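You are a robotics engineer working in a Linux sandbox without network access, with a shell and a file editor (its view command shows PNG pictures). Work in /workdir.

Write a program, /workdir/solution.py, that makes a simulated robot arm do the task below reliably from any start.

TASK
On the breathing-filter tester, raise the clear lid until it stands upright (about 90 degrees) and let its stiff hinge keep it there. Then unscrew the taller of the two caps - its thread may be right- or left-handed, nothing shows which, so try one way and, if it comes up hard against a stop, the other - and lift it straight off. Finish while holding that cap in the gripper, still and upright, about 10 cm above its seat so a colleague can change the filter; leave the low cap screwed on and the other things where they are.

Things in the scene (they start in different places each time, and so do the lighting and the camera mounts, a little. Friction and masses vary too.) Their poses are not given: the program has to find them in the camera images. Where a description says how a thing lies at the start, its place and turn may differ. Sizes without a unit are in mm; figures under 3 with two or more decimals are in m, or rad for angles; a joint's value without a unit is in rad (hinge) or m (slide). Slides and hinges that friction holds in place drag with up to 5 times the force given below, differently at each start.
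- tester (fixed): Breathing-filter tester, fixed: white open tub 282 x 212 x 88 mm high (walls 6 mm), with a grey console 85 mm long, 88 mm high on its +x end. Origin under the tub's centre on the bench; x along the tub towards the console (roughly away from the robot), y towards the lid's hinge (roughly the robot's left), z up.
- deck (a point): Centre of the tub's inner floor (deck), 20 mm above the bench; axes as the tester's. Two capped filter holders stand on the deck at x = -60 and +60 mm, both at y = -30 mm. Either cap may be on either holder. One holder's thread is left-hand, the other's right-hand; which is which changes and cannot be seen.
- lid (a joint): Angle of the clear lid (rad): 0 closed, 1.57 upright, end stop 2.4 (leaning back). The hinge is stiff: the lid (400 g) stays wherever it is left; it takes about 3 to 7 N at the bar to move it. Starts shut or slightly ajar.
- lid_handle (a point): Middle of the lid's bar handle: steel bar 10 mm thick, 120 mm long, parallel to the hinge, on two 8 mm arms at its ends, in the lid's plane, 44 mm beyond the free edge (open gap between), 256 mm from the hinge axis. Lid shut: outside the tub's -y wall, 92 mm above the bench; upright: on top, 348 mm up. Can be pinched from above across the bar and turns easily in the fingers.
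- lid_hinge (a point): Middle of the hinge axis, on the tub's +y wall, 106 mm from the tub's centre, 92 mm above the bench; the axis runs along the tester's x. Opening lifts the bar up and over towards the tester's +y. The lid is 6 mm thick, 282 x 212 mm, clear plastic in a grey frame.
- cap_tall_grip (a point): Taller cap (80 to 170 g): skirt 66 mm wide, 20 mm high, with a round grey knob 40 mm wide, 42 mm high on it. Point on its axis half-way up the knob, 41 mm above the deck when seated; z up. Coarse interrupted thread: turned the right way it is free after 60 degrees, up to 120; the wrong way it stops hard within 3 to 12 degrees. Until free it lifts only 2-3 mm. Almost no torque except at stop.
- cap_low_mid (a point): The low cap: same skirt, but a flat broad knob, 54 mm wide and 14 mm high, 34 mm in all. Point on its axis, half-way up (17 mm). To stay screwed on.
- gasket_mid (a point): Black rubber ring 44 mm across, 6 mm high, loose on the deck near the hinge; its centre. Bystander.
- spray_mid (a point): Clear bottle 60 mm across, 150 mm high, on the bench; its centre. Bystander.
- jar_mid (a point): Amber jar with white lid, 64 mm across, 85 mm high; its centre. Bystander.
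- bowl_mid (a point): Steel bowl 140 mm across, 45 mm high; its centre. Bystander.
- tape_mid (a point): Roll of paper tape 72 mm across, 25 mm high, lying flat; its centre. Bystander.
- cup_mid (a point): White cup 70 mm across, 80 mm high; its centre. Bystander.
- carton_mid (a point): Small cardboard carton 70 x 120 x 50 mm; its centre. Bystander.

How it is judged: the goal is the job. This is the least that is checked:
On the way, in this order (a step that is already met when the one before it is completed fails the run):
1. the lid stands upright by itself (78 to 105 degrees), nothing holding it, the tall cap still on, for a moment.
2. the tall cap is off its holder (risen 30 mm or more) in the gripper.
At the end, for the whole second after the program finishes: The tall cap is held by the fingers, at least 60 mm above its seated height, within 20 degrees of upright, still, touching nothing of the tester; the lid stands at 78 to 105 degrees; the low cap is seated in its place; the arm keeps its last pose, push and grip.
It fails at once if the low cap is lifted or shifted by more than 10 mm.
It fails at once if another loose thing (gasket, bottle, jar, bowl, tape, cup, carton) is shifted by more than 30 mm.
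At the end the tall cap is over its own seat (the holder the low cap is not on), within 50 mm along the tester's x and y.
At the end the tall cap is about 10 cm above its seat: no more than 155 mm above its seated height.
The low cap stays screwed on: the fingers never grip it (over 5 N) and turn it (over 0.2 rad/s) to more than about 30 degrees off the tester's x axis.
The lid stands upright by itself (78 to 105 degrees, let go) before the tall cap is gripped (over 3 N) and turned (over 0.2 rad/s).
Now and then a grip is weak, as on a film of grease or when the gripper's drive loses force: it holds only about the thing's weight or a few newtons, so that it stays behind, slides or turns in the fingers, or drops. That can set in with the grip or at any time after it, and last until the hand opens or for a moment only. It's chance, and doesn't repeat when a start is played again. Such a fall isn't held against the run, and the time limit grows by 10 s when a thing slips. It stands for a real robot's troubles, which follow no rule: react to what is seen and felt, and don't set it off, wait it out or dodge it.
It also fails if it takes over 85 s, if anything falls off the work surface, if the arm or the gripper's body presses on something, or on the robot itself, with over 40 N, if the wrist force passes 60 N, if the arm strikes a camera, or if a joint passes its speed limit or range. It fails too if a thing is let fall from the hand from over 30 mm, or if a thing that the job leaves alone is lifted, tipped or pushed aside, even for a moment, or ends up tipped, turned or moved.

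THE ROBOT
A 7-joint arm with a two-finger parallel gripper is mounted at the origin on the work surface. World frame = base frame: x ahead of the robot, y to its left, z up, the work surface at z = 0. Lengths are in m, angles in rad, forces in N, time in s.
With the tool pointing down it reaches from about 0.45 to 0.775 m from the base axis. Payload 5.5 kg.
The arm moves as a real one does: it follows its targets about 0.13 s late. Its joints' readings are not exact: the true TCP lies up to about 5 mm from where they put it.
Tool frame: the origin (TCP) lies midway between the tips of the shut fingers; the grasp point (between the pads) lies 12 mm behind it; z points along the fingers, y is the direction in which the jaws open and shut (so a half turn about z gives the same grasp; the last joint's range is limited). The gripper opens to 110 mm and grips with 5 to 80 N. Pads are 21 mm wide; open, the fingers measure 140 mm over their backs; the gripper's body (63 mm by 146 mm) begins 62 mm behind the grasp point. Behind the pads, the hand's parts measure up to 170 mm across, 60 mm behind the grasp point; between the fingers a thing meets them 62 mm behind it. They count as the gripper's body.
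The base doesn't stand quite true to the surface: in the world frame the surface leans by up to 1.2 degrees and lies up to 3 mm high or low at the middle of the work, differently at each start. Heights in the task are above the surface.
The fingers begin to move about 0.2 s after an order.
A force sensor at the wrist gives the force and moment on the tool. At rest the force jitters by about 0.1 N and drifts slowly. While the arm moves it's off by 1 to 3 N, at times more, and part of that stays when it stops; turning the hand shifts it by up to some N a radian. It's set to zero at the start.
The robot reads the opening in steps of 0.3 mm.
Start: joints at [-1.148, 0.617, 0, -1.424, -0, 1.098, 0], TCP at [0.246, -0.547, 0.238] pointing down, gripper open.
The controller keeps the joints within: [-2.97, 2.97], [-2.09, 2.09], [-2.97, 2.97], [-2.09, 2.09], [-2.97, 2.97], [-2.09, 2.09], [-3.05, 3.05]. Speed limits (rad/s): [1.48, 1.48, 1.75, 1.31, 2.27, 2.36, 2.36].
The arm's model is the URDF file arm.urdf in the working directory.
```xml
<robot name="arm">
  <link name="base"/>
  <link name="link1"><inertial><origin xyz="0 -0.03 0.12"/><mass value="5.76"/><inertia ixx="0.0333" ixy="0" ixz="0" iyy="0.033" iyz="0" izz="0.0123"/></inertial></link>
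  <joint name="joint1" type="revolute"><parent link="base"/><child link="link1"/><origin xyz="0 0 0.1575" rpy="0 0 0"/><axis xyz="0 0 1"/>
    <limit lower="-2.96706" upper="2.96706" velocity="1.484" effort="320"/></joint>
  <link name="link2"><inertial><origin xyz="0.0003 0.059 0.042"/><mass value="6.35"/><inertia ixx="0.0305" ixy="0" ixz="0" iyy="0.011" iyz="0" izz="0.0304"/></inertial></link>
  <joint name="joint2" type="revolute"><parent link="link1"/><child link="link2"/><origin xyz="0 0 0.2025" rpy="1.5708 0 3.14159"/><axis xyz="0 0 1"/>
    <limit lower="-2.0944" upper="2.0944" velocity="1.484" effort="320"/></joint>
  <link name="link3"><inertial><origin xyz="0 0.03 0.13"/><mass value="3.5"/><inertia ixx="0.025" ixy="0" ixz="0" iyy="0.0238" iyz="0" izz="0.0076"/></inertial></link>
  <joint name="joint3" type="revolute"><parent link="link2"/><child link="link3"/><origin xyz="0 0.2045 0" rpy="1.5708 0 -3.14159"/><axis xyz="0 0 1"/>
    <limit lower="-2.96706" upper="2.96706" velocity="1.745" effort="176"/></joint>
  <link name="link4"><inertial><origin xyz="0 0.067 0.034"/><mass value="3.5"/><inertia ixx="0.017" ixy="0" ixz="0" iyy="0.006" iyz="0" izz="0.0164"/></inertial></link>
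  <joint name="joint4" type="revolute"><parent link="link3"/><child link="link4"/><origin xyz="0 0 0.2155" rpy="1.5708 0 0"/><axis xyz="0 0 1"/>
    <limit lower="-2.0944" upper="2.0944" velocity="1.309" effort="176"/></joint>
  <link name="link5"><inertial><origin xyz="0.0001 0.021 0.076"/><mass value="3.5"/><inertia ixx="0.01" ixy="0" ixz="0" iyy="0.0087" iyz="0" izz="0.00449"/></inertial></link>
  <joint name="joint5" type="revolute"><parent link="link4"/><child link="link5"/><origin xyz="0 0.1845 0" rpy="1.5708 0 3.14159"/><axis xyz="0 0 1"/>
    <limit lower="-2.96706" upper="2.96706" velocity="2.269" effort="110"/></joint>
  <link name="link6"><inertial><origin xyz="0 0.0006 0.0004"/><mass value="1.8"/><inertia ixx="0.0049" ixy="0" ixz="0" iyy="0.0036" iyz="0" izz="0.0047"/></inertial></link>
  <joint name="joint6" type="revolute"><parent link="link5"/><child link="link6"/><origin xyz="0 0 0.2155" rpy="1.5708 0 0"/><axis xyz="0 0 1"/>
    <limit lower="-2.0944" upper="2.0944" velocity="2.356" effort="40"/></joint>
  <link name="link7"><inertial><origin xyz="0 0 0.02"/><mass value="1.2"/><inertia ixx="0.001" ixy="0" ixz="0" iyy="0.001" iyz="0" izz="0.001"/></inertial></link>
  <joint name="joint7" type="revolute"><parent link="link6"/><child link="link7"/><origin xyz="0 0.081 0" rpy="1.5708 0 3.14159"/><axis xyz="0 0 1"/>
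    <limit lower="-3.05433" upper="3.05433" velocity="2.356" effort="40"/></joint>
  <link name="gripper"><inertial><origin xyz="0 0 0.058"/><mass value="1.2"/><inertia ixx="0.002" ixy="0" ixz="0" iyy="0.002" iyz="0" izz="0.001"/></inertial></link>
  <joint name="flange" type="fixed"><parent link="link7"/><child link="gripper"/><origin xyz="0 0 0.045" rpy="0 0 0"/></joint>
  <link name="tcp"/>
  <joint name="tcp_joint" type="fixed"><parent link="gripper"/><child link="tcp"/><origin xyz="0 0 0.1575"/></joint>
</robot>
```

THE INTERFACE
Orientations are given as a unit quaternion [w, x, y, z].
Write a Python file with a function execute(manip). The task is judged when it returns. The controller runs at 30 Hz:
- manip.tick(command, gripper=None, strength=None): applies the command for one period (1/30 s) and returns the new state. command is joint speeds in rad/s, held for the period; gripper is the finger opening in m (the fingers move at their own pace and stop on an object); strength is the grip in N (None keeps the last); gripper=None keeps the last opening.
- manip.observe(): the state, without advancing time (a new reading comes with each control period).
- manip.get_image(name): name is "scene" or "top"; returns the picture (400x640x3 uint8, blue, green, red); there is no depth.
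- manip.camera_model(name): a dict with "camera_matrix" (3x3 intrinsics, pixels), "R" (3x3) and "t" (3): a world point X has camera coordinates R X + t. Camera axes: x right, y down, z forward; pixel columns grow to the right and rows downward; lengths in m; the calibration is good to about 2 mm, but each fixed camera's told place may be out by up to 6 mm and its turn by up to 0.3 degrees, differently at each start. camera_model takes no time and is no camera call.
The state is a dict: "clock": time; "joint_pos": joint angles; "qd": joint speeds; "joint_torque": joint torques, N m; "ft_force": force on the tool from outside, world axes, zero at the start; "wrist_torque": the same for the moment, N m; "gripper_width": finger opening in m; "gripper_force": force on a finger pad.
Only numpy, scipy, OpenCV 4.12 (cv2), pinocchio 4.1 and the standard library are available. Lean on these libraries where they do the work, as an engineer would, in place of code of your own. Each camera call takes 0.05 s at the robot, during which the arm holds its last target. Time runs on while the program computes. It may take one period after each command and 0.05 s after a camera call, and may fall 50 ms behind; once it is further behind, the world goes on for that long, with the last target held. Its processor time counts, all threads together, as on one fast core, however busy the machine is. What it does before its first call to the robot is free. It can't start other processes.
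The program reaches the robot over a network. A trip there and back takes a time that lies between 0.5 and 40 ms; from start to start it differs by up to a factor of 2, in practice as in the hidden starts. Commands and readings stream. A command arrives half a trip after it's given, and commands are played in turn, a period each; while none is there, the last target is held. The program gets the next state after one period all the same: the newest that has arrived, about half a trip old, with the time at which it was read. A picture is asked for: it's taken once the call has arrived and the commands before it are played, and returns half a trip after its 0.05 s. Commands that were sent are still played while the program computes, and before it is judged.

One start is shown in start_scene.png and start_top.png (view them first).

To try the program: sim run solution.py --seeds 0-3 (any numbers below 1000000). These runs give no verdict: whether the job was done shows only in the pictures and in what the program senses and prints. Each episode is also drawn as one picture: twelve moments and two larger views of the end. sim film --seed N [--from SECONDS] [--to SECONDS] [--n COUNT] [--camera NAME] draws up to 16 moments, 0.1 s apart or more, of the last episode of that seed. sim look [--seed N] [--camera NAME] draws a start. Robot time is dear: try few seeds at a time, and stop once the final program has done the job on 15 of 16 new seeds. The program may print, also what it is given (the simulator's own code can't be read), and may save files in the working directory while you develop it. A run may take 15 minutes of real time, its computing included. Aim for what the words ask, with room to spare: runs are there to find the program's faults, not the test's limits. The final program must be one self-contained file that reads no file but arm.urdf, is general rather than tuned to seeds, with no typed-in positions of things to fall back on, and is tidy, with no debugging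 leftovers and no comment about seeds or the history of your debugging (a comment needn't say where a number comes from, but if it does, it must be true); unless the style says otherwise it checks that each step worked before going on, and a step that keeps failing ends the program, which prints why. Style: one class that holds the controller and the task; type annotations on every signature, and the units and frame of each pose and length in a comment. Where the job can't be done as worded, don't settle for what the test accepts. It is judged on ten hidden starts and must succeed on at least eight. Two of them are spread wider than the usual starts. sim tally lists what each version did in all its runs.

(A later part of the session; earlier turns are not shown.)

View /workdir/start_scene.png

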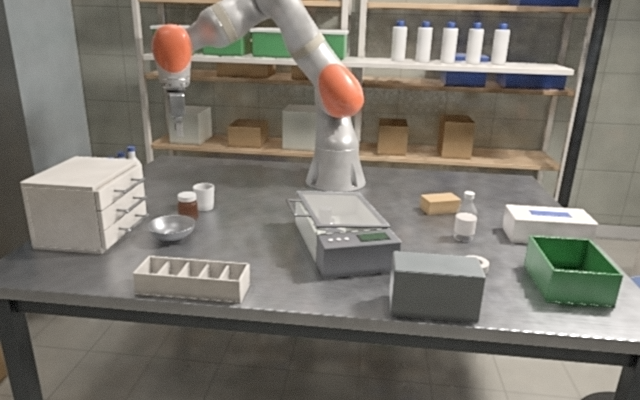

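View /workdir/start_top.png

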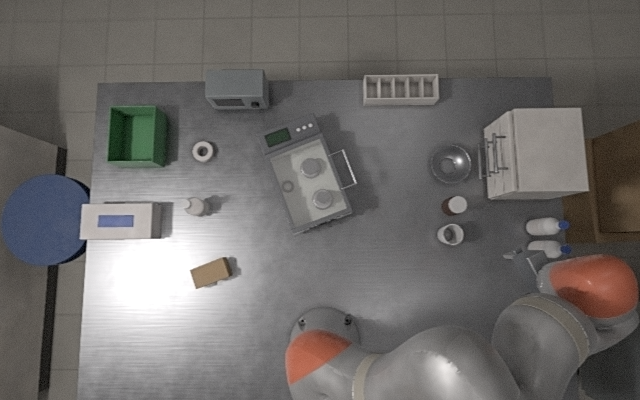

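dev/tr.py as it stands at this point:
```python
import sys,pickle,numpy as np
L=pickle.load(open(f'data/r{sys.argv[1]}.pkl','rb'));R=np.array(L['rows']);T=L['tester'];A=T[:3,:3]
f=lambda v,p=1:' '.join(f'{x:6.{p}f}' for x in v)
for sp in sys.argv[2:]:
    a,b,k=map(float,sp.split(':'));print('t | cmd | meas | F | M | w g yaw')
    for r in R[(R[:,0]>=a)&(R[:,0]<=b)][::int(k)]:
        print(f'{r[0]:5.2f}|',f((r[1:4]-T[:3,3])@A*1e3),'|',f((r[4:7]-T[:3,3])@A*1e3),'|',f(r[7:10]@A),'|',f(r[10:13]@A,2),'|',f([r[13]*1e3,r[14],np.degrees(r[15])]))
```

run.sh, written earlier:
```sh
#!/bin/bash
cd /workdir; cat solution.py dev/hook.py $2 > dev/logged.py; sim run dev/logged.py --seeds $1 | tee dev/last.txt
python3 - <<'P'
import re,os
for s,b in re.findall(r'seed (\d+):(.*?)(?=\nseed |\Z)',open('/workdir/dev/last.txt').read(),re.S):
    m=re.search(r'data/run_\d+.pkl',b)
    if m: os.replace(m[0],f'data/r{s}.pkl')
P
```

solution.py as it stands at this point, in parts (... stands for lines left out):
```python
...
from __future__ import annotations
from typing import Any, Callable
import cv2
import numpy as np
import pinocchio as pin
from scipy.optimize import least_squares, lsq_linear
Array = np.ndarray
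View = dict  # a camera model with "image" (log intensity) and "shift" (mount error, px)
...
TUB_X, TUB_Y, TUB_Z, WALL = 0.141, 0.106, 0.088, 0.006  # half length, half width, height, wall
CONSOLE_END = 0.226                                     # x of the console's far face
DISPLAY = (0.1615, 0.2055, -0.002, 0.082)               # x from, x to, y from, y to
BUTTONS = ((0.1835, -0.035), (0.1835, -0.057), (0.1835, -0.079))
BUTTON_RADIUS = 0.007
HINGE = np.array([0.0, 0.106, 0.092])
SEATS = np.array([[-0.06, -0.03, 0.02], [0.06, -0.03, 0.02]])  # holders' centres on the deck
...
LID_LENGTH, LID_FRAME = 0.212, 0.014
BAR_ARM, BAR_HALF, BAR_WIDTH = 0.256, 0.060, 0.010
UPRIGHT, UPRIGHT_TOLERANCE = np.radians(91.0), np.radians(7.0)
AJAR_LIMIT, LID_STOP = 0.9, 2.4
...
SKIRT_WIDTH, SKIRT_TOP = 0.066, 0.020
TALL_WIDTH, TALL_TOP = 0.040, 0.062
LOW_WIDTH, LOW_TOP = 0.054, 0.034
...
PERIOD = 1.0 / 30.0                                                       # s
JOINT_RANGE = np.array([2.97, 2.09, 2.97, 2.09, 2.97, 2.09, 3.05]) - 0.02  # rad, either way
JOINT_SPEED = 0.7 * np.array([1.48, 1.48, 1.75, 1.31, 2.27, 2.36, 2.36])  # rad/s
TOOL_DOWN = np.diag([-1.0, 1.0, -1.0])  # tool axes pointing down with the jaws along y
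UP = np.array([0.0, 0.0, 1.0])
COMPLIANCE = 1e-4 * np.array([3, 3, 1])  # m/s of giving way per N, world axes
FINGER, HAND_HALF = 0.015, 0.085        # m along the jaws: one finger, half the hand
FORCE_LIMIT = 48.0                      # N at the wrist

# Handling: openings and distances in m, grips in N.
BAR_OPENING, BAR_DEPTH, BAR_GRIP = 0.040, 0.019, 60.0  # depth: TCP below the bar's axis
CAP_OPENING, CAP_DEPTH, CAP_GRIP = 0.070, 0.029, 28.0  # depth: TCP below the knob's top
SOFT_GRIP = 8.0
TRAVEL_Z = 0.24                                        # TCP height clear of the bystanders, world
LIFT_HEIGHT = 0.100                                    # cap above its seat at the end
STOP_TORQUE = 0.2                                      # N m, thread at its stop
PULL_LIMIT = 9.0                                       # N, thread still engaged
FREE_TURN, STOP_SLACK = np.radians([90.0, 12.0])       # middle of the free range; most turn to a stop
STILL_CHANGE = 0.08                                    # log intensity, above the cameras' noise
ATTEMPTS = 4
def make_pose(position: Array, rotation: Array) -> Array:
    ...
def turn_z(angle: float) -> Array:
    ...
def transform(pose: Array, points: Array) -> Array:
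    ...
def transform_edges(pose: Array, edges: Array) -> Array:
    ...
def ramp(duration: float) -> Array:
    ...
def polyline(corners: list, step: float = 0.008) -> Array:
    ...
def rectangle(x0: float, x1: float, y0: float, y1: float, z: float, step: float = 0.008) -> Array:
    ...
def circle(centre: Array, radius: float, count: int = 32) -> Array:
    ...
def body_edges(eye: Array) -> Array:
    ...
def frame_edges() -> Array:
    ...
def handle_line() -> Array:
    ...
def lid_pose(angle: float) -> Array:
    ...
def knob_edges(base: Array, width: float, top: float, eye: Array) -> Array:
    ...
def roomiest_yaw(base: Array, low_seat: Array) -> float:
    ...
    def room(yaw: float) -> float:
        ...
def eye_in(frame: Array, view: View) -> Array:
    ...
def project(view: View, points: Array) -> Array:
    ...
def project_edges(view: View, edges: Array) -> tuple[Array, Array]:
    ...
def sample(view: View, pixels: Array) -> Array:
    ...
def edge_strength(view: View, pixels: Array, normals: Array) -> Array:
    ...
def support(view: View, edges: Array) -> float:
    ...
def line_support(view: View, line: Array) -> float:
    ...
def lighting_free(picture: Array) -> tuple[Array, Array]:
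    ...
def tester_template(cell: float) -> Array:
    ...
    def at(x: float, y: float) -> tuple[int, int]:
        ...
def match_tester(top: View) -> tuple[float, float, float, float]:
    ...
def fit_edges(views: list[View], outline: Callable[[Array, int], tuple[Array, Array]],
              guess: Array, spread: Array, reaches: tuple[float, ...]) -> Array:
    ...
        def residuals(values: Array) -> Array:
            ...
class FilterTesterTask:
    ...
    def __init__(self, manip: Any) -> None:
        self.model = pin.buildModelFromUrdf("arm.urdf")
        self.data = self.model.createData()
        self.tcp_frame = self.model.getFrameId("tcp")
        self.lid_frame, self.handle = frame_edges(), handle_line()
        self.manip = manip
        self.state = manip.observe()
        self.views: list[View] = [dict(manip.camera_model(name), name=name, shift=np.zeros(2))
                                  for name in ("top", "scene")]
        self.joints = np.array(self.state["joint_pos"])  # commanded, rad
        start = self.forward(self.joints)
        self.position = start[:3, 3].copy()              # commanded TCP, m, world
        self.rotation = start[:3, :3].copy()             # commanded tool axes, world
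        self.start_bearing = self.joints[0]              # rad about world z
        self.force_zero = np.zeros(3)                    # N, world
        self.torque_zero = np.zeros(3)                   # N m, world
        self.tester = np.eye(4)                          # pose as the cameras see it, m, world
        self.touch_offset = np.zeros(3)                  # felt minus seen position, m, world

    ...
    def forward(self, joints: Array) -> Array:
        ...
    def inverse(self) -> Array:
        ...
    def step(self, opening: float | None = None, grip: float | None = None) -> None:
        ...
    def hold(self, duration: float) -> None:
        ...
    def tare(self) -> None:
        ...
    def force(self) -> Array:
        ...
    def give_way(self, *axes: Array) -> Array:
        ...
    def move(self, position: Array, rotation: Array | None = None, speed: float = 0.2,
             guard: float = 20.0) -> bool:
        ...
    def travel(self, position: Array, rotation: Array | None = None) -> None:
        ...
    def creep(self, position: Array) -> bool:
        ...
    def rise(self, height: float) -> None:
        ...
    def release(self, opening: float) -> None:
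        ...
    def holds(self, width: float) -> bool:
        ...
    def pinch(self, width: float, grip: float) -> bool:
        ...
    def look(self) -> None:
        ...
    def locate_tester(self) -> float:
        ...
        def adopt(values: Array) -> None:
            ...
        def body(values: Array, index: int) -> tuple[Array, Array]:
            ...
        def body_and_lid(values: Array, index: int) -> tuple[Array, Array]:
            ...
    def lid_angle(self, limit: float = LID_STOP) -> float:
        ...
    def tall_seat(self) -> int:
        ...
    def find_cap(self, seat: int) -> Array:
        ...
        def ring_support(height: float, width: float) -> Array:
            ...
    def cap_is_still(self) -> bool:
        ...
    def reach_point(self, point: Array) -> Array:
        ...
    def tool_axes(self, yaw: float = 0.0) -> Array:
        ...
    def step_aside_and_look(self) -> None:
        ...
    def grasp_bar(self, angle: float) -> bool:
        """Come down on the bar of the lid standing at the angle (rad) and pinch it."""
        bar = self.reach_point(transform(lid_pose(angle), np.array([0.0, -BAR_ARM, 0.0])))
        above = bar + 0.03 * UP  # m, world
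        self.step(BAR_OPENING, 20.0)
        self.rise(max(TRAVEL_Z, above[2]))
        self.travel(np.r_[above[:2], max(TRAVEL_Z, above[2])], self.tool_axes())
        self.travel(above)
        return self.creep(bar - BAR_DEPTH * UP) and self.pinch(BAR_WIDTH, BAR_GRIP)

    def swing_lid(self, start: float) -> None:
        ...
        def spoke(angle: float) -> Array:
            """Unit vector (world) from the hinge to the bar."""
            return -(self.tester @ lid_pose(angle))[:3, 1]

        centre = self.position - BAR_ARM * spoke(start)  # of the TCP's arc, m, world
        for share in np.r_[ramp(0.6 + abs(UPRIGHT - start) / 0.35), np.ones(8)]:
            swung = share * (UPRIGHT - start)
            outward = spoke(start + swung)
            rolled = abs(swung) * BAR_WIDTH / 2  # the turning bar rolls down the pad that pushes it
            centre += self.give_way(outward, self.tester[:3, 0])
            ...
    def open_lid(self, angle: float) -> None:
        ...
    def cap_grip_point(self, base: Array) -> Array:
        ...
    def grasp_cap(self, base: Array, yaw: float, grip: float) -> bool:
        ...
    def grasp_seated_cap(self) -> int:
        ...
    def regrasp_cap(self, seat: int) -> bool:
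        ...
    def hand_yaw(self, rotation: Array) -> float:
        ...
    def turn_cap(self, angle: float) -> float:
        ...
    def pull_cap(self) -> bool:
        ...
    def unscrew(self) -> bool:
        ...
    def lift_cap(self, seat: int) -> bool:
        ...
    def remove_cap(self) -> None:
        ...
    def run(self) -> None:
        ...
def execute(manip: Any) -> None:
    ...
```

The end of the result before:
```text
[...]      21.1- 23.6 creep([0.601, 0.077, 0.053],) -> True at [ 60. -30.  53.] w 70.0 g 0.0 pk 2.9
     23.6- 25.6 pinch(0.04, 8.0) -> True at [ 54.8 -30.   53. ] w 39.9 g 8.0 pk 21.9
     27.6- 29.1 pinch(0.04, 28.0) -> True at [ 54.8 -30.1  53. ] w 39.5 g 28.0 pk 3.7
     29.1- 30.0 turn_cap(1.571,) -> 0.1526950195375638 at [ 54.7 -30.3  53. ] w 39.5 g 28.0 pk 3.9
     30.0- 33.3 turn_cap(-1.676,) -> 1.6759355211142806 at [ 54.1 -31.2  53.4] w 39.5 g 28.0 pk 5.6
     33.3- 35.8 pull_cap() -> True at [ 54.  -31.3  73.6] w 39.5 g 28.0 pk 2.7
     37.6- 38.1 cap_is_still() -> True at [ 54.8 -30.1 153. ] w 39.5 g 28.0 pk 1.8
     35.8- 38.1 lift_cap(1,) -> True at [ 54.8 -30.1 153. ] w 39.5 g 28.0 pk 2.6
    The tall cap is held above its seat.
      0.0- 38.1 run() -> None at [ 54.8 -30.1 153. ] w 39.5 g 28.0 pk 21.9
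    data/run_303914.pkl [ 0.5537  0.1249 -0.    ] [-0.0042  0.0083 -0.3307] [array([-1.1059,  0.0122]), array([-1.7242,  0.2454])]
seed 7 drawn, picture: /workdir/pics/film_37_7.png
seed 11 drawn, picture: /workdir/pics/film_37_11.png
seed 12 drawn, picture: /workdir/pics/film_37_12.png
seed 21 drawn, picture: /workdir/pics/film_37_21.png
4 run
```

```bash
cd /workdir; python3 dev/tr.py 12 7.6:11.8:3 20.9:24:6 33.8:34.8:2; python3 dev/tr.py 11 7.9:12.6:10; python3 dev/tr.py 21 8.9:14.4:10; sim film --seed 12 --from 7 --to 11.5 --n 6 --camera scene
```

```text
t | cmd | meas | F | M | w g yaw
 7.62|   -0.0 -147.7  106.2 |   -0.0 -147.7  106.2 |    0.1   -0.1    0.3 |   0.01   0.00   0.00 |   39.9    0.0    0.0
 7.72|   -0.0 -147.7  106.2 |   -0.0 -147.7  106.2 |   -0.3   -0.2    0.4 |   0.01   0.01  -0.00 |   39.9    0.0    0.0
 7.83|   -0.0 -147.7  106.2 |   -0.0 -147.7  106.2 |   -0.0   -0.1    0.3 |  -0.00   0.01  -0.00 |   14.3    0.0    0.0
 7.92|   -0.0 -147.8  106.2 |   -0.0 -147.8  106.2 |   -0.3   -1.9    0.9 |  -0.30   0.04   0.13 |    7.5    7.3    0.0
 8.03|   -0.0 -147.8  106.2 |   -0.0 -147.9  106.2 |   -0.0   -2.0    0.6 |  -0.27   0.02   0.13 |    7.5    7.3   -0.0
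 8.12|   -0.0 -147.9  106.2 |   -0.0 -148.0  106.2 |   -0.4   -2.0    1.1 |  -0.37   0.06   0.64 |    5.8   53.7    0.0
 8.22|   -0.0 -147.9  106.2 |   -0.0 -148.0  106.2 |   -0.4   -1.7    1.2 |  -0.27   0.03   0.63 |    5.8   53.7    0.0
 8.32|   -0.0 -147.9  106.2 |   -0.0 -148.0  106.2 |   -0.1   -1.4    0.9 |  -0.23   0.02   0.64 |    5.8   53.8    0.0
 8.43|   -0.0 -147.9  106.2 |   -0.0 -148.0  106.2 |   -0.4   -1.1    1.1 |  -0.18   0.03   0.63 |    5.8   53.8    0.0
 8.53|   -0.0 -147.9  106.2 |   -0.0 -148.0  106.2 |   -0.2   -1.0    1.1 |  -0.16   0.03   0.62 |    5.8   53.8    0.0
 8.62|   -0.0 -147.9  106.4 |   -0.0 -148.0  106.2 |   -0.3   -1.0    0.8 |  -0.14   0.02   0.62 |    5.8   53.9    0.0
 8.72|   -0.0 -147.8  107.3 |   -0.1 -148.0  106.3 |    1.6   -0.5   -5.9 |  -0.09  -0.28   0.63 |    5.8   55.5    0.0
 8.82|   -0.0 -147.6  109.1 |   -0.1 -147.8  107.1 |    1.5    0.7   -5.9 |   0.10  -0.29   0.62 |    5.8   55.6    0.0
 8.93|    0.0 -147.2  111.7 |   -0.1 -147.5  108.6 |    1.0    0.9   -6.4 |   0.16  -0.21   0.61 |    5.8   55.6    0.0
 9.03|    0.0 -146.6  115.0 |   -0.1 -147.1  111.0 |    1.2    1.7   -6.3 |   0.24  -0.13   0.63 |    5.8   55.7    0.0
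 9.12|    0.0 -145.8  119.1 |   -0.2 -146.5  114.1 |    1.0    1.7   -7.0 |   0.34  -0.02   0.61 |    5.8   55.7    0.0
 9.22|    0.1 -144.8  124.0 |   -0.2 -145.8  118.0 |    0.1    2.5   -7.1 |   0.44   0.09   0.63 |    5.8   55.8    0.0
 9.32|    0.1 -143.5  129.5 |   -0.2 -144.7  122.7 |    1.8   10.3   -1.8 |  -0.71  -0.11   0.49 |    6.2   35.0    0.0
 9.43|    0.1 -141.9  135.8 |   -0.3 -143.3  128.0 |   -6.0    7.9  -12.3 |   3.58   0.55   0.12 |    6.5   57.6    0.1
 9.53|   -0.1 -139.8  142.6 |   -0.3 -141.7  134.0 |   -4.5   10.2  -13.8 |   4.05   0.62   0.10 |    6.5   58.0    0.0
 9.62|   -0.2 -137.3  149.9 |   -0.4 -139.8  140.7 |   -4.2   10.3  -13.4 |   3.94   0.64   0.12 |    6.5   58.9    0.0
 9.72|   -0.3 -134.4  157.8 |   -0.5 -137.5  147.9 |   -1.0    3.1   -7.8 |   0.64   0.28   0.62 |    5.8   56.6    0.0
 9.82|   -0.3 -131.1  166.2 |   -0.6 -134.6  155.6 |   -4.8   10.3  -16.3 |   3.93   0.61   0.11 |    6.5   58.4    0.0
 9.93|   -0.5 -127.2  174.9 |   -0.7 -131.3  163.9 |   -4.8   13.1  -18.4 |   4.44   0.63   0.10 |    6.5   60.2    0.0
10.03|   -0.6 -122.7  183.9 |   -0.8 -127.5  172.5 |   -4.4   11.3  -18.0 |   4.09   0.66   0.11 |    6.5   60.7    0.0
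10.12|   -0.7 -117.7  193.2 |   -0.9 -123.3  181.4 |   -2.1    1.0   -7.6 |   0.48   0.51   0.45 |    6.2   39.0    0.0
10.22|   -0.8 -112.2  202.6 |   -1.0 -118.3  190.5 |   -5.0   10.2  -21.8 |   3.87   0.68   0.11 |    6.5   60.0    0.0
10.32|   -0.8 -106.0  212.1 |   -1.2 -112.6  199.8 |    0.4   11.7  -15.6 |   1.91   0.20   0.22 |    6.5   56.7    0.1
10.43|   -0.8  -99.2  221.6 |   -1.3 -106.5  209.2 |   -2.1   14.2  -18.3 |   2.28   0.26   0.18 |    6.2   57.4    0.1
10.53|   -0.9  -91.8  230.9 |   -1.4  -99.7  218.5 |   -3.0   16.9  -21.6 |   2.95   0.36   0.20 |    6.2   58.6    0.1
10.62|   -0.9  -83.8  240.0 |   -1.6  -92.3  227.7 |   -2.9   18.3  -24.7 |   2.97   0.43   0.21 |    6.2   59.4    0.1
10.72|   -1.0  -75.3  248.8 |   -1.8  -84.3  236.7 |   -4.1   18.0  -27.3 |   3.17   0.50   0.19 |    5.8   60.2    0.1
10.82|   -1.0  -66.2  257.3 |   -1.9  -75.8  245.4 |   -2.5   22.7  -30.9 |   3.59   0.52   0.15 |    5.8   61.1    0.1
10.93|   -1.1  -56.7  265.3 |   -2.0  -66.8  253.8 |   -4.5   22.6  -35.6 |   3.79   0.59   0.16 |    5.8   62.0    0.1
11.03|   -1.2  -46.8  272.9 |   -2.2  -57.5  261.7 |   -3.0   23.5  -39.4 |   3.87   0.57   0.10 |    5.8   62.7    0.1
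11.12|   -1.3  -36.5  279.9 |   -2.4  -47.7  269.2 |   -3.4   22.7  -42.2 |   3.81   0.56   0.07 |    5.5   63.4    0.1
11.22|   -2.4  -47.7  269.2 |   -2.5  -42.6  272.3 |   -2.5   17.3  -15.9 |   2.73   0.34   0.00 |    6.2   21.7    0.2
11.32|   -2.4  -47.7  269.2 |   -2.5  -45.7  269.9 |    1.0   10.3  -11.1 |   1.82  -0.28   0.02 |    6.2   20.5    0.1
11.43|   -2.4  -47.7  269.2 |   -2.4  -47.4  269.4 |   -0.3   -0.4    0.3 |  -0.01   0.00  -0.01 |   30.1    0.0    0.0
11.53|   -2.4  -47.7  270.2 |   -2.4  -47.6  269.2 |   -0.1   -0.0    0.2 |  -0.02   0.02   0.00 |   38.9    0.0    0.0
11.62|   -2.4  -47.8  284.2 |   -2.5  -47.7  271.2 |    0.2   -0.2   -2.3 |   0.00  -0.00   0.01 |   39.9    0.0    0.0
11.72|   -2.3  -48.0  307.0 |   -2.5  -47.9  282.6 |   -1.4    0.7   -1.1 |   0.01  -0.01  -0.02 |   39.9    0.0    0.0
t | cmd | meas | F | M | w g yaw
20.93|   -0.0  -48.5  276.7 |   -0.1  -48.6  276.5 |   -0.0    0.4   -3.0 |  -0.03   0.01   0.14 |    9.1   60.0    0.0
21.12|   -0.0  -46.4  278.2 |   -0.1  -48.2  276.8 |    0.2   -2.1   -5.5 |  -0.42  -0.11   0.17 |    9.1   60.0   -0.0
21.32|   -0.0  -40.1  282.8 |   -0.2  -44.5  279.5 |   -1.1   -3.1   -6.3 |  -0.59   0.06   0.17 |    9.1   60.0   -0.0
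21.52|   -0.1  -29.8  289.7 |   -0.3  -36.7  284.9 |   -1.5   -2.7   -9.4 |  -0.83   0.24   0.17 |    9.1   60.0   -0.0
21.73|   -0.2  -15.8  298.2 |   -0.5  -25.1  292.4 |   -4.0   -7.2   -5.5 |  -1.53   0.65   0.15 |    9.1   60.0   -0.0
21.93|   -0.4    1.2  306.9 |   -0.7   -9.9  300.9 |   -4.6   -2.6  -10.1 |  -0.93   0.92   0.14 |    9.1   60.0   -0.0
22.12|   -0.6   20.5  314.9 |   -0.9    8.0  309.4 |   -6.0   -4.1   -8.8 |  -1.26   1.08   0.14 |    9.1   60.0   -0.0
22.32|   -0.9   40.7  321.5 |   -1.2   27.7  316.9 |   -6.1   -4.7   -9.3 |  -1.20   1.01   0.12 |    9.1   60.0   -0.0
22.52|   -1.2   60.5  326.2 |   -1.5   47.8  322.7 |   -5.6   -4.9  -11.0 |  -1.31   0.95   0.12 |    9.1   60.0   -0.0
22.73|   -1.5   78.5  329.0 |   -1.8   67.0  326.7 |   -5.1   -5.5  -11.8 |  -1.34   0.89   0.11 |    9.1   60.0    0.0
22.93|   -1.7   93.4  330.3 |   -2.0   83.8  328.9 |   -4.3   -5.3   -7.1 |  -1.51   0.77   0.13 |    9.1   60.0   -0.0
23.12|   -1.9  104.2  330.7 |   -2.1   97.2  329.9 |   -4.3   -5.3   -8.3 |  -1.53   0.68   0.13 |    9.1   60.0   -0.0
23.32|   -2.1  110.3  330.7 |   -2.2  106.2  330.1 |   -2.5   -5.7   -6.1 |  -1.56   0.47   0.13 |    9.1   60.0   -0.0
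23.52|   -2.2  111.4  330.5 |   -2.3  110.3  330.1 |   -1.3   -6.0   -7.0 |  -1.65   0.31   0.14 |    9.1   60.0   -0.0
23.73|   -2.2  111.4  330.4 |   -2.3  110.8  330.1 |   -1.6   -6.3   -5.3 |  -1.69   0.25   0.13 |    9.1   60.0   -0.0
23.93|   -2.3  110.8  330.1 |   -2.3  110.9  330.0 |    0.9    0.2   -1.7 |   0.00  -0.10   0.09 |    9.7   20.0    0.0
t | cmd | meas | F | M | w g yaw
33.80|  -60.0  -30.0   53.0 |  -60.0  -30.0   53.0 |   -0.4    0.3    0.1 |   0.01  -0.01  -0.00 |   70.0    0.0  -90.0
33.87|  -60.0  -30.0   53.0 |  -60.0  -30.0   53.0 |   -0.7    0.1   -0.2 |   0.01  -0.02   0.01 |   70.0    0.0  -90.0
33.93|  -60.0  -30.0   53.0 |  -60.0  -30.0   53.0 |   -0.6    0.1   -0.0 |   0.00  -0.02   0.01 |   65.1    0.0  -90.0
34.00|  -60.0  -30.0   53.0 |  -60.0  -30.0   53.0 |   -3.2   -0.2   -1.1 |  -0.01   0.09   0.00 |   44.1    0.0  -90.0
34.07|  -60.0  -30.0   53.0 |  -60.0  -30.0   53.0 |   -0.3    0.5   -0.5 |   0.04  -0.03  -0.02 |   39.9    8.0  -90.0
34.13|  -60.0  -30.0   53.0 |  -60.0  -30.0   53.0 |   -0.4    0.7   -0.1 |   0.05  -0.06  -0.00 |   39.9    8.0  -90.0
34.20|  -60.0  -30.0   53.0 |  -60.0  -30.0   53.0 |    0.1    0.3    0.4 |   0.03  -0.11   0.00 |   39.9    7.2  -90.0
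34.27|  -60.0  -30.0   53.0 |  -60.0  -30.0   53.0 |   -0.3    0.1   -0.1 |   0.03  -0.10  -0.00 |   39.9    6.6  -90.0
34.33|  -60.0  -30.0   53.0 |  -60.0  -30.0   53.0 |   -0.1   -0.1    0.1 |   0.04  -0.09   0.00 |   39.9    6.6  -90.0
34.40|  -60.0  -30.0   53.0 |  -60.0  -30.0   53.0 |   -0.2    0.1    0.0 |   0.03  -0.11   0.00 |   39.9    6.6  -90.0
34.47|  -60.0  -30.0   53.0 |  -60.0  -30.0   53.0 |   -0.2    0.2    0.1 |   0.03  -0.11   0.01 |   39.9    6.6  -90.0
34.53|  -60.0  -30.0   53.0 |  -60.0  -30.0   53.0 |   -0.3    0.2   -0.0 |   0.02  -0.10   0.00 |   39.9    6.6  -90.0
34.60|  -60.0  -30.0   53.0 |  -60.0  -30.0   53.0 |   -0.1    0.2    0.1 |   0.02  -0.11  -0.00 |   39.9    6.6  -90.0
34.67|  -60.0  -30.0   53.0 |  -60.0  -30.0   53.0 |   -0.1    0.2    0.0 |   0.04  -0.10   0.01 |   39.9    6.6  -90.0
34.73|  -60.0  -30.0   53.0 |  -60.0  -30.0   53.0 |   -0.1    0.1    0.0 |   0.03  -0.11   0.00 |   39.9    6.6  -90.0
34.80|  -60.0  -30.0   53.0 |  -60.0  -30.0   53.0 |   -0.1   -0.2    0.3 |   0.03  -0.11  -0.00 |   39.9    6.6  -90.0
t | cmd | meas | F | M | w g yaw
 7.91|    0.0 -132.2  148.7 |    0.0 -132.3  148.6 |    1.4   -2.4   -3.9 |  -0.39  -0.16   0.07 |    9.1   60.0   -0.0
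 8.24|    0.0 -131.0  152.5 |   -0.0 -131.8  150.1 |    1.4   -1.3   -5.9 |  -0.18  -0.18   0.08 |    9.1   60.0    0.0
 8.57|    0.0 -126.5  165.3 |   -0.1 -128.6  159.6 |    0.6   -1.8   -7.6 |  -0.59  -0.03   0.08 |    9.1   60.0    0.0
 8.91|    0.0 -117.6  186.0 |   -0.2 -121.5  177.5 |   -0.8   -3.4   -7.4 |  -1.09   0.26   0.09 |    9.1   60.0   -0.0
 9.24|   -0.1 -103.2  212.3 |   -0.4 -109.4  201.9 |   -2.4   -5.0   -6.5 |  -1.44   0.54   0.06 |    9.1   60.0   -0.0
 9.57|   -0.4  -82.2  241.2 |   -0.7  -91.1  230.1 |   -3.5   -6.7   -5.7 |  -1.60   0.71   0.07 |    9.1   60.0   -0.0
 9.91|   -0.8  -55.0  269.5 |   -1.0  -66.1  258.9 |   -4.4   -7.1   -4.7 |  -1.66   0.81   0.06 |    9.1   60.0   -0.0
10.24|   -1.1  -22.8  294.0 |   -1.3  -35.6  285.1 |   -2.8   -5.4   -5.1 |  -1.56   0.80   0.04 |    9.1   60.0   -0.0
10.57|   -1.5   11.8  312.7 |   -1.6   -1.6  306.1 |   -3.1   -6.7   -2.8 |  -1.86   0.83   0.05 |    9.1   60.0   -0.0
10.91|   -1.8   45.4  325.1 |   -1.9   32.7  320.8 |   -3.5   -5.3   -3.9 |  -1.81   0.55   0.05 |    9.1   60.0   -0.0
11.24|   -2.1   75.0  331.7 |   -2.2   64.0  329.5 |   -2.2   -7.5   -0.6 |  -1.93   0.48   0.05 |    9.1   60.0   -0.0
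11.57|   -2.3   97.7  334.4 |   -2.4   89.5  333.5 |   -1.3   -6.0   -4.1 |  -1.76   0.36   0.07 |    9.1   60.0   -0.0
11.91|   -2.4  112.0  335.1 |   -2.5  107.1  334.8 |   -2.0   -6.6   -2.4 |  -1.82   0.35   0.05 |    9.1   60.0   -0.0
12.24|   -2.5  116.9  335.1 |   -2.6  115.5  335.0 |   -0.6   -6.2   -1.8 |  -1.81   0.19   0.07 |    9.1   60.0   -0.0
12.57|   -2.6  116.4  334.9 |   -2.5  116.5  335.0 |   -0.1   -3.7   -0.8 |  -0.75   0.14   0.04 |    9.7   20.0   -0.0
t | cmd | meas | F | M | w g yaw
 8.93|    0.2 -152.7   73.0 |    0.2 -152.6   73.0 |    0.3    1.8   -2.1 |   0.28  -0.07   0.08 |    9.1   60.0    0.0
 9.26|    0.2 -152.5   78.1 |    0.1 -152.6   75.3 |    1.4    2.3   -6.1 |   0.14  -0.30   0.09 |    9.1   60.0    0.0
 9.59|    0.3 -151.8   91.5 |    0.2 -152.1   85.6 |    2.5    2.4   -7.7 |  -0.03  -0.44   0.06 |    9.1   60.0    0.0
 9.93|    0.5 -149.2  112.4 |    0.4 -150.4  103.8 |    3.6    2.5   -9.3 |  -0.14  -0.47   0.10 |    9.1   60.0    0.0
10.26|    0.7 -143.3  139.7 |    0.6 -145.8  128.8 |    2.7    1.0   -8.5 |  -0.15  -0.51   0.10 |    9.1   60.0    0.0
10.59|    0.9 -132.4  171.5 |    0.9 -136.9  159.1 |    3.4    1.7   -9.4 |  -0.66  -0.71   0.11 |    9.1   60.0    0.0
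10.93|    1.1 -115.4  205.3 |    1.1 -122.2  192.4 |    3.0    4.3  -11.7 |   0.10  -0.68   0.11 |    9.1   60.0    0.0
11.26|    1.4  -91.9  238.5 |    1.3 -101.2  226.0 |    3.6    3.6  -13.4 |  -0.08  -0.70   0.11 |    9.1   60.0    0.0
11.59|    1.5  -62.8  268.3 |    1.5  -74.2  257.2 |    2.3   -0.3   -8.0 |  -1.18  -0.63   0.11 |    9.1   60.0    0.0
11.93|    1.7  -30.0  292.8 |    1.6  -42.7  283.7 |    2.1   -2.9  -10.4 |  -1.25  -0.54   0.09 |    9.1   60.0    0.0
12.26|    1.7    4.0  311.0 |    1.6   -9.0  304.2 |    0.8   -0.2  -16.5 |  -0.50  -0.20   0.07 |    9.1   60.0   -0.0
12.59|    1.7   36.6  322.9 |    1.5   24.3  318.3 |    0.3   -1.5  -15.7 |  -0.94  -0.00   0.10 |    9.1   60.0   -0.0
12.93|    1.7   65.2  329.4 |    1.4   54.4  326.6 |   -0.4   -4.0  -11.2 |  -1.49   0.12   0.09 |    9.1   60.0   -0.0
13.26|    1.5   87.9  332.2 |    1.3   79.4  330.7 |   -2.4   -5.7  -11.1 |  -1.59   0.34   0.06 |    9.1   60.0   -0.0
13.59|    1.4  103.3  332.8 |    1.3   97.6  332.0 |   -1.3   -6.0   -9.4 |  -1.73   0.32   0.08 |    9.1   60.0   -0.0
13.93|    1.3  110.8  332.7 |    1.1  108.1  332.2 |   -0.8   -6.5   -7.6 |  -1.89   0.21   0.08 |    9.1   60.0   -0.0
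14.26|    1.3  111.4  332.5 |    1.2  110.8  332.1 |   -1.0   -6.1   -4.2 |  -1.85   0.22   0.09 |    9.1   60.0   -0.0
picture: /workdir/pics/part_0_12.png
```

```bash
cd /workdir; python3 - <<'E'
s=open('solution.py').read()
def rep(a,b,n=1):
    global s
    assert s.count(a)==n,a
    s=s.replace(a,b)
rep("0.040, 0.019, 60.0","0.040, 0.015, 60.0")
rep("FORCE_LIMIT = 48.0","FORCE_LIMIT = 42.0")
rep("""        return self.creep(bar - BAR_DEPTH * UP) and self.pinch(BAR_WIDTH, BAR_GRIP)
""","""        goal = bar - BAR_DEPTH * UP  # m, world
        for _ in range(2):
            if not self.creep(goal):
                break
            if self.pinch(BAR_WIDTH, BAR_GRIP) and self.state["gripper_width"] > 0.83 * BAR_WIDTH:
                return True
            # Too narrow an opening means the bar lies behind the pads; none, beyond the tips.
            too_deep = self.state["gripper_width"] > 0.2 * BAR_WIDTH
            goal = self.position + (0.008 if too_deep else -0.008) * UP
            self.release(BAR_OPENING)
        return False
""")
rep("rolled = abs(swung) * BAR_WIDTH / 2  # the turning bar rolls down the pad that pushes it","rolled = 0.3 * BAR_WIDTH * abs(swung)  # m: the bar part rolls, part slides on the pads")
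rep("centre += self.give_way(","centre += 1.7 * self.give_way(")
rep("        self.start_bearing = self.joints[0]              # rad about world z\n","")
open('solution.py','w').write(s)
E
cat > dev/fault.py <<'E'

# development only: staged faults, chosen per start
_F={'n':0}
_mode=lambda self:{61144:'drop',170611:'stay',299285:'weak'}.get(int(abs(self.views[0]['t'][0])*1e7),'drop')
_lc=FilterTesterTask.lift_cap
def _lift(self,seat):
    r=_lc(self,seat);_F['n']+=1
    if _F['n']==1 and _mode(self)=='drop':
        self.step(0.043,5);self.hold(.6);self.step(0.0,CAP_GRIP);self.hold(.6);return self.holds(TALL_WIDTH)
    if _F['n']==1 and _mode(self)=='weak': return False
    return r
FilterTesterTask.lift_cap=_lift
_un=FilterTesterTask.unscrew
def _uns(self):
    if _mode(self)=='stay' and not _F.get('u'):
        _F['u']=1
        if self.turn_cap(.6)<.4: self.turn_cap(-.7)
        self.step(.046);self.hold(.4);r=_un(self);self.move(self.position+.02*UP);self.step(0.0);return r
    return _un(self)
FilterTesterTask.unscrew=_uns
E
dev/run.sh 4,5,6,8 dev/fault.py | grep -v creep
```

```text
seed 4: ran (54.3 s, 0.43 s of it while the program computed)
  peaks (forces smoothed over 0.04 s; joint_speed as a share of its limit): {'wrist_N': 16.02, 'joint_speed': 0.7}
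  printed:
      0.0-  0.0 locate_tester() -> 0.13 at [-135.6 -591.7  238.4] w 110.5 g 0.0 pk 0.0
      6.2-  8.0 pinch(0.01, 60.0) -> True at [   0.  -143.5  110.2] w 9.1 g 60.0 pk 17.2
      8.0- 13.1 swing_lid(0.13,) -> None at [  1.3 112.3 340.7] w 9.1 g 60.0 pk 13.8
    The lid stands at 89 degrees.
     16.7- 16.7 tall_seat() -> 0 at [-115.5 -405.2  401.8] w 39.9 g 0.0 pk 0.0
     22.2- 23.7 pinch(0.04, 8.0) -> True at [-59.9 -30.   53. ] w 39.9 g 8.0 pk 6.0
     25.7- 27.2 pinch(0.04, 28.0) -> True at [-59.9 -29.9  53. ] w 39.5 g 28.0 pk 4.9
     27.2- 28.0 turn_cap(1.571,) -> 0.11828745883819355 at [-60.2 -29.3  53.1] w 39.5 g 28.0 pk 9.1
     28.0- 31.3 turn_cap(-1.676,) -> 1.6759355211142806 at [-60.1 -29.3  53.4] w 39.5 g 28.0 pk 4.1
     31.3- 33.8 pull_cap() -> True at [-60.3 -29.3  73.7] w 39.5 g 28.0 pk 2.4
     35.6- 36.1 cap_is_still() -> True at [-59.9 -29.9 153. ] w 39.5 g 28.0 pk 1.9
     33.8- 36.1 lift_cap(0,) -> True at [-59.9 -29.9 153. ] w 39.5 g 28.0 pk 3.3
    The cap is not safely off and in the fingers; gripping it anew.
     40.7- 40.7 find_cap(0,) -> [-0.058 -0.027  0.02 ] at [-115.4 -405.4  300.5] w 70.0 g 0.0 pk 0.0
     46.2- 47.6 pinch(0.04, 28.0) -> True at [-59.9 -29.9  53. ] w 39.5 g 28.0 pk 1.5
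     47.6- 50.2 pull_cap() -> True at [-59.9 -29.9  73.3] w 39.5 g 28.0 pk 2.5
     51.9- 52.4 cap_is_still() -> True at [-59.9 -29.9 153. ] w 39.5 g 28.0 pk 2.3
     50.2- 52.4 lift_cap(0,) -> True at [-59.9 -29.9 153. ] w 39.5 g 28.0 pk 3.4
    The tall cap is held above its seat.
      0.0- 52.4 run() -> None at [-59.9 -29.9 153. ] w 39.5 g 28.0 pk 17.2
    data/run_61144.pkl [ 0.5699 -0.0331  0.0003] [ 0.0023  0.0012 -0.3374] [array([-0.1589, -0.5921]), array([-0.3408, -1.7151])]
seed 5: ran (62.63 s, 0.66 s of it while the program computed)
  peaks (forces smoothed over 0.04 s; joint_speed as a share of its limit): {'wrist_N': 20.97, 'joint_speed': 0.7}
  printed:
      0.0-  0.0 locate_tester() -> 0.3 at [-163.5 -700.2  242.7] w 110.5 g 0.0 pk 0.0
      6.9-  8.7 pinch(0.01, 60.0) -> True at [   0.  -135.2  152.7] w 9.1 g 60.0 pk 18.2
      8.7- 13.3 swing_lid(0.3,) -> None at [ -0.7 108.2 345.6] w 9.1 g 60.0 pk 23.8
    The lid stands at 89 degrees.
     16.8- 16.8 tall_seat() -> 1 at [ -43.  -402.3  409.5] w 39.9 g 0.0 pk 0.0
     22.4- 23.9 pinch(0.04, 8.0) -> True at [ 60. -30.  53.] w 39.9 g 8.0 pk 1.0
     25.9- 27.4 pinch(0.04, 28.0) -> True at [ 60. -30.  53.] w 39.5 g 28.0 pk 1.3
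     27.4- 28.1 turn_cap(0.6,) -> 0.09799315994393974 at [ 59.9 -29.5  53. ] w 39.5 g 28.0 pk 8.0
     28.1- 30.2 turn_cap(-0.7,) -> 0.7023934433295655 at [ 59.8 -29.5  53.1] w 39.5 g 28.0 pk 3.2
     30.6- 33.8 turn_cap(1.571,) -> 1.5709531776009953 at [ 59.9 -29.5  53.1] w 46.0 g 0.1 pk 1.9
     33.8- 36.3 pull_cap() -> True at [ 59.9 -29.5  73.4] w 46.0 g 0.0 pk 1.6
     38.1- 38.6 cap_is_still() -> True at [ 60. -30. 153.] w 0.3 g 0.0 pk 1.1
     36.7- 38.6 lift_cap(1,) -> False at [ 60. -30. 153.] w 0.3 g 0.0 pk 2.2
    The cap is not safely off and in the fingers; gripping it anew.
     42.1- 42.1 find_cap(1,) -> [ 0.06  -0.035  0.02 ] at [ -43.  -403.1  303. ] w 70.0 g 0.0 pk 0.0
     47.6- 49.0 pinch(0.04, 28.0) -> True at [ 60. -30.  53.] w 39.5 g 28.0 pk 1.4
     49.0- 50.2 pull_cap() -> False at [ 59.8 -30.   54.8] w 39.5 g 28.0 pk 11.4
     50.2- 52.0 turn_cap(1.571,) -> 0.6916015367592244 at [ 59.6 -29.3  54.7] w 39.5 g 28.0 pk 12.6
     52.0- 52.7 pull_cap() -> False at [ 59.5 -29.2  54.6] w 39.5 g 28.0 pk 12.4
     52.7- 56.0 turn_cap(-1.676,) -> 1.6759355211142806 at [ 59.5 -29.2  54.5] w 39.5 g 28.0 pk 2.4
     56.0- 58.5 pull_cap() -> True at [ 59.5 -29.2  74.7] w 39.5 g 28.0 pk 1.7
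     60.2- 60.7 cap_is_still() -> True at [ 60. -30. 153.] w 39.5 g 28.0 pk 1.0
     58.5- 60.7 lift_cap(1,) -> True at [ 60. -30. 153.] w 39.5 g 28.0 pk 2.3
    The tall cap is held above its seat.
      0.0- 60.7 run() -> None at [ 60. -30. 153.] w 39.5 g 28.0 pk 23.8
    data/run_170611.pkl [0.5297 0.1155 0.0001] [ 0.0078  0.0006 -0.1756] [array([-0.5433, -0.0892]), array([-0.6111, -0.5046])]
seed 6: ran (55.63 s, 0.4 s of it while the program computed)
  peaks (forces smoothed over 0.04 s; joint_speed as a share of its limit): {'wrist_N': 16.02, 'joint_speed': 0.7}
  printed:
      0.0-  0.0 locate_tester() -> 0.11 at [-197.9 -617.6  239.2] w 110.5 g 0.0 pk 0.0
      6.4-  8.6 pinch(0.01, 60.0) -> True at [  -0.1 -142.2  105.1] w 9.1 g 60.0 pk 16.6
      8.6- 13.7 swing_lid(0.11,) -> None at [  3.6 119.4 333.9] w 9.1 g 60.0 pk 12.0
    The lid stands at 92 degrees.
     17.2- 17.2 tall_seat() -> 0 at [ -86.3 -382.1  395.3] w 39.9 g 0.0 pk 0.0
     22.6- 24.1 pinch(0.04, 8.0) -> True at [-60.1 -30.   53. ] w 40.2 g 7.9 pk 4.7
     26.1- 27.8 pinch(0.04, 28.0) -> True at [-60.1 -28.9  53. ] w 39.5 g 28.0 pk 12.6
     27.8- 30.9 turn_cap(1.571,) -> 1.5709531776009953 at [-60.3 -28.7  53.6] w 39.5 g 28.0 pk 6.3
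     30.9- 33.5 pull_cap() -> True at [-60.2 -29.1  73.9] w 39.5 g 28.0 pk 2.9
     35.2- 35.7 cap_is_still() -> True at [-60.1 -28.9 153. ] w 39.5 g 28.0 pk 2.3
     33.5- 35.7 lift_cap(0,) -> True at [-60.1 -28.9 153. ] w 39.5 g 28.0 pk 3.2
    The cap is not safely off and in the fingers; gripping it anew.
     42.2- 42.2 find_cap(0,) -> [-0.06  -0.035  0.02 ] at [ -86.7 -382.3  300.8] w 70.0 g 0.0 pk 0.0
     47.5- 49.0 pinch(0.04, 28.0) -> True at [-60.1 -28.9  53. ] w 39.5 g 28.0 pk 1.3
     49.0- 51.5 pull_cap() -> True at [-60.1 -28.9  73.3] w 39.5 g 28.0 pk 1.9
     53.2- 53.7 cap_is_still() -> True at [-60.1 -28.9 153. ] w 39.5 g 28.0 pk 1.7
     51.5- 53.7 lift_cap(0,) -> True at [-60.1 -28.9 153. ] w 39.5 g 28.0 pk 2.2
    The tall cap is held above its seat.
      0.0- 53.7 run() -> None at [-60.1 -28.9 153. ] w 39.5 g 28.0 pk 16.6
    data/run_299285.pkl [0.5064 0.0476 0.0003] [ 0.002  -0.0035 -0.1014] [array([-0.7233, -0.1975]), array([-1.2152, -0.7544])]
seed 8: ran (53.65 s, 0.47 s of it while the program computed)
  peaks (forces smoothed over 0.04 s; joint_speed as a share of its limit): {'wrist_N': 18.6, 'joint_speed': 0.7}
  printed:
      0.0-  0.0 locate_tester() -> 0.1 at [-402.3 -544.4  233.2] w 110.5 g 0.0 pk 0.0
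      6.7-  8.6 pinch(0.01, 60.0) -> True at [   0.1 -143.9  102.6] w 9.1 g 60.0 pk 16.9
      8.6- 13.7 swing_lid(0.1,) -> None at [ -1.3 109.5 345.1] w 9.1 g 60.0 pk 21.1
    The lid stands at 90 degrees.
     17.2- 17.2 tall_seat() -> 0 at [-204.6 -344.2  401.6] w 39.9 g 0.0 pk 0.0
     22.7- 24.1 pinch(0.04, 8.0) -> True at [-60. -30.  53.] w 39.9 g 8.0 pk 2.6
     26.2- 27.9 pinch(0.04, 28.0) -> True at [-60.  -29.2  53. ] w 39.5 g 28.0 pk 6.9
     27.9- 31.0 turn_cap(1.571,) -> 1.5709531776009953 at [-60.1 -29.   53.1] w 39.5 g 28.0 pk 4.0
     31.0- 33.5 pull_cap() -> True at [-60.  -28.4  73.4] w 39.5 g 28.0 pk 3.4
     35.3- 35.8 cap_is_still() -> True at [-60.  -29.2 153. ] w 39.5 g 28.0 pk 3.1
     33.5- 35.8 lift_cap(0,) -> True at [-60.  -29.2 153. ] w 39.5 g 28.0 pk 3.6
    The cap is not safely off and in the fingers; gripping it anew.
     40.2- 40.2 find_cap(0,) -> [-0.068 -0.067  0.02 ] at [-203.8 -343.8  298. ] w 70.0 g 0.0 pk 0.0
     45.3- 46.8 pinch(0.04, 28.0) -> True at [-68.  -66.2  53. ] w 40.2 g 27.0 pk 1.8
     46.8- 49.3 pull_cap() -> True at [-68.  -66.2  73.3] w 40.2 g 27.0 pk 2.0
     51.2- 51.7 cap_is_still() -> True at [-60.  -29.2 153. ] w 40.2 g 27.0 pk 1.8
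     49.3- 51.7 lift_cap(0,) -> True at [-60.  -29.2 153. ] w 40.2 g 27.0 pk 2.9
    The tall cap is held above its seat.
      0.0- 51.7 run() -> None at [-60.  -29.2 153. ] w 40.2 g 27.0 pk 21.1
    data/run_192422.pkl [ 0.5143  0.0723 -0.001 ] [-0.0045  0.0073  0.2268] [array([0.3716, 0.4953]), array([0.5102, 2.4331])]
seed 4 drawn, picture: /workdir/pics/film_41_4.png
seed 5 drawn, picture: /workdir/pics/film_41_5.png
seed 6 drawn, picture: /workdir/pics/film_41_6.png
seed 8 drawn, picture: /workdir/pics/film_41_8.png
4 run
```

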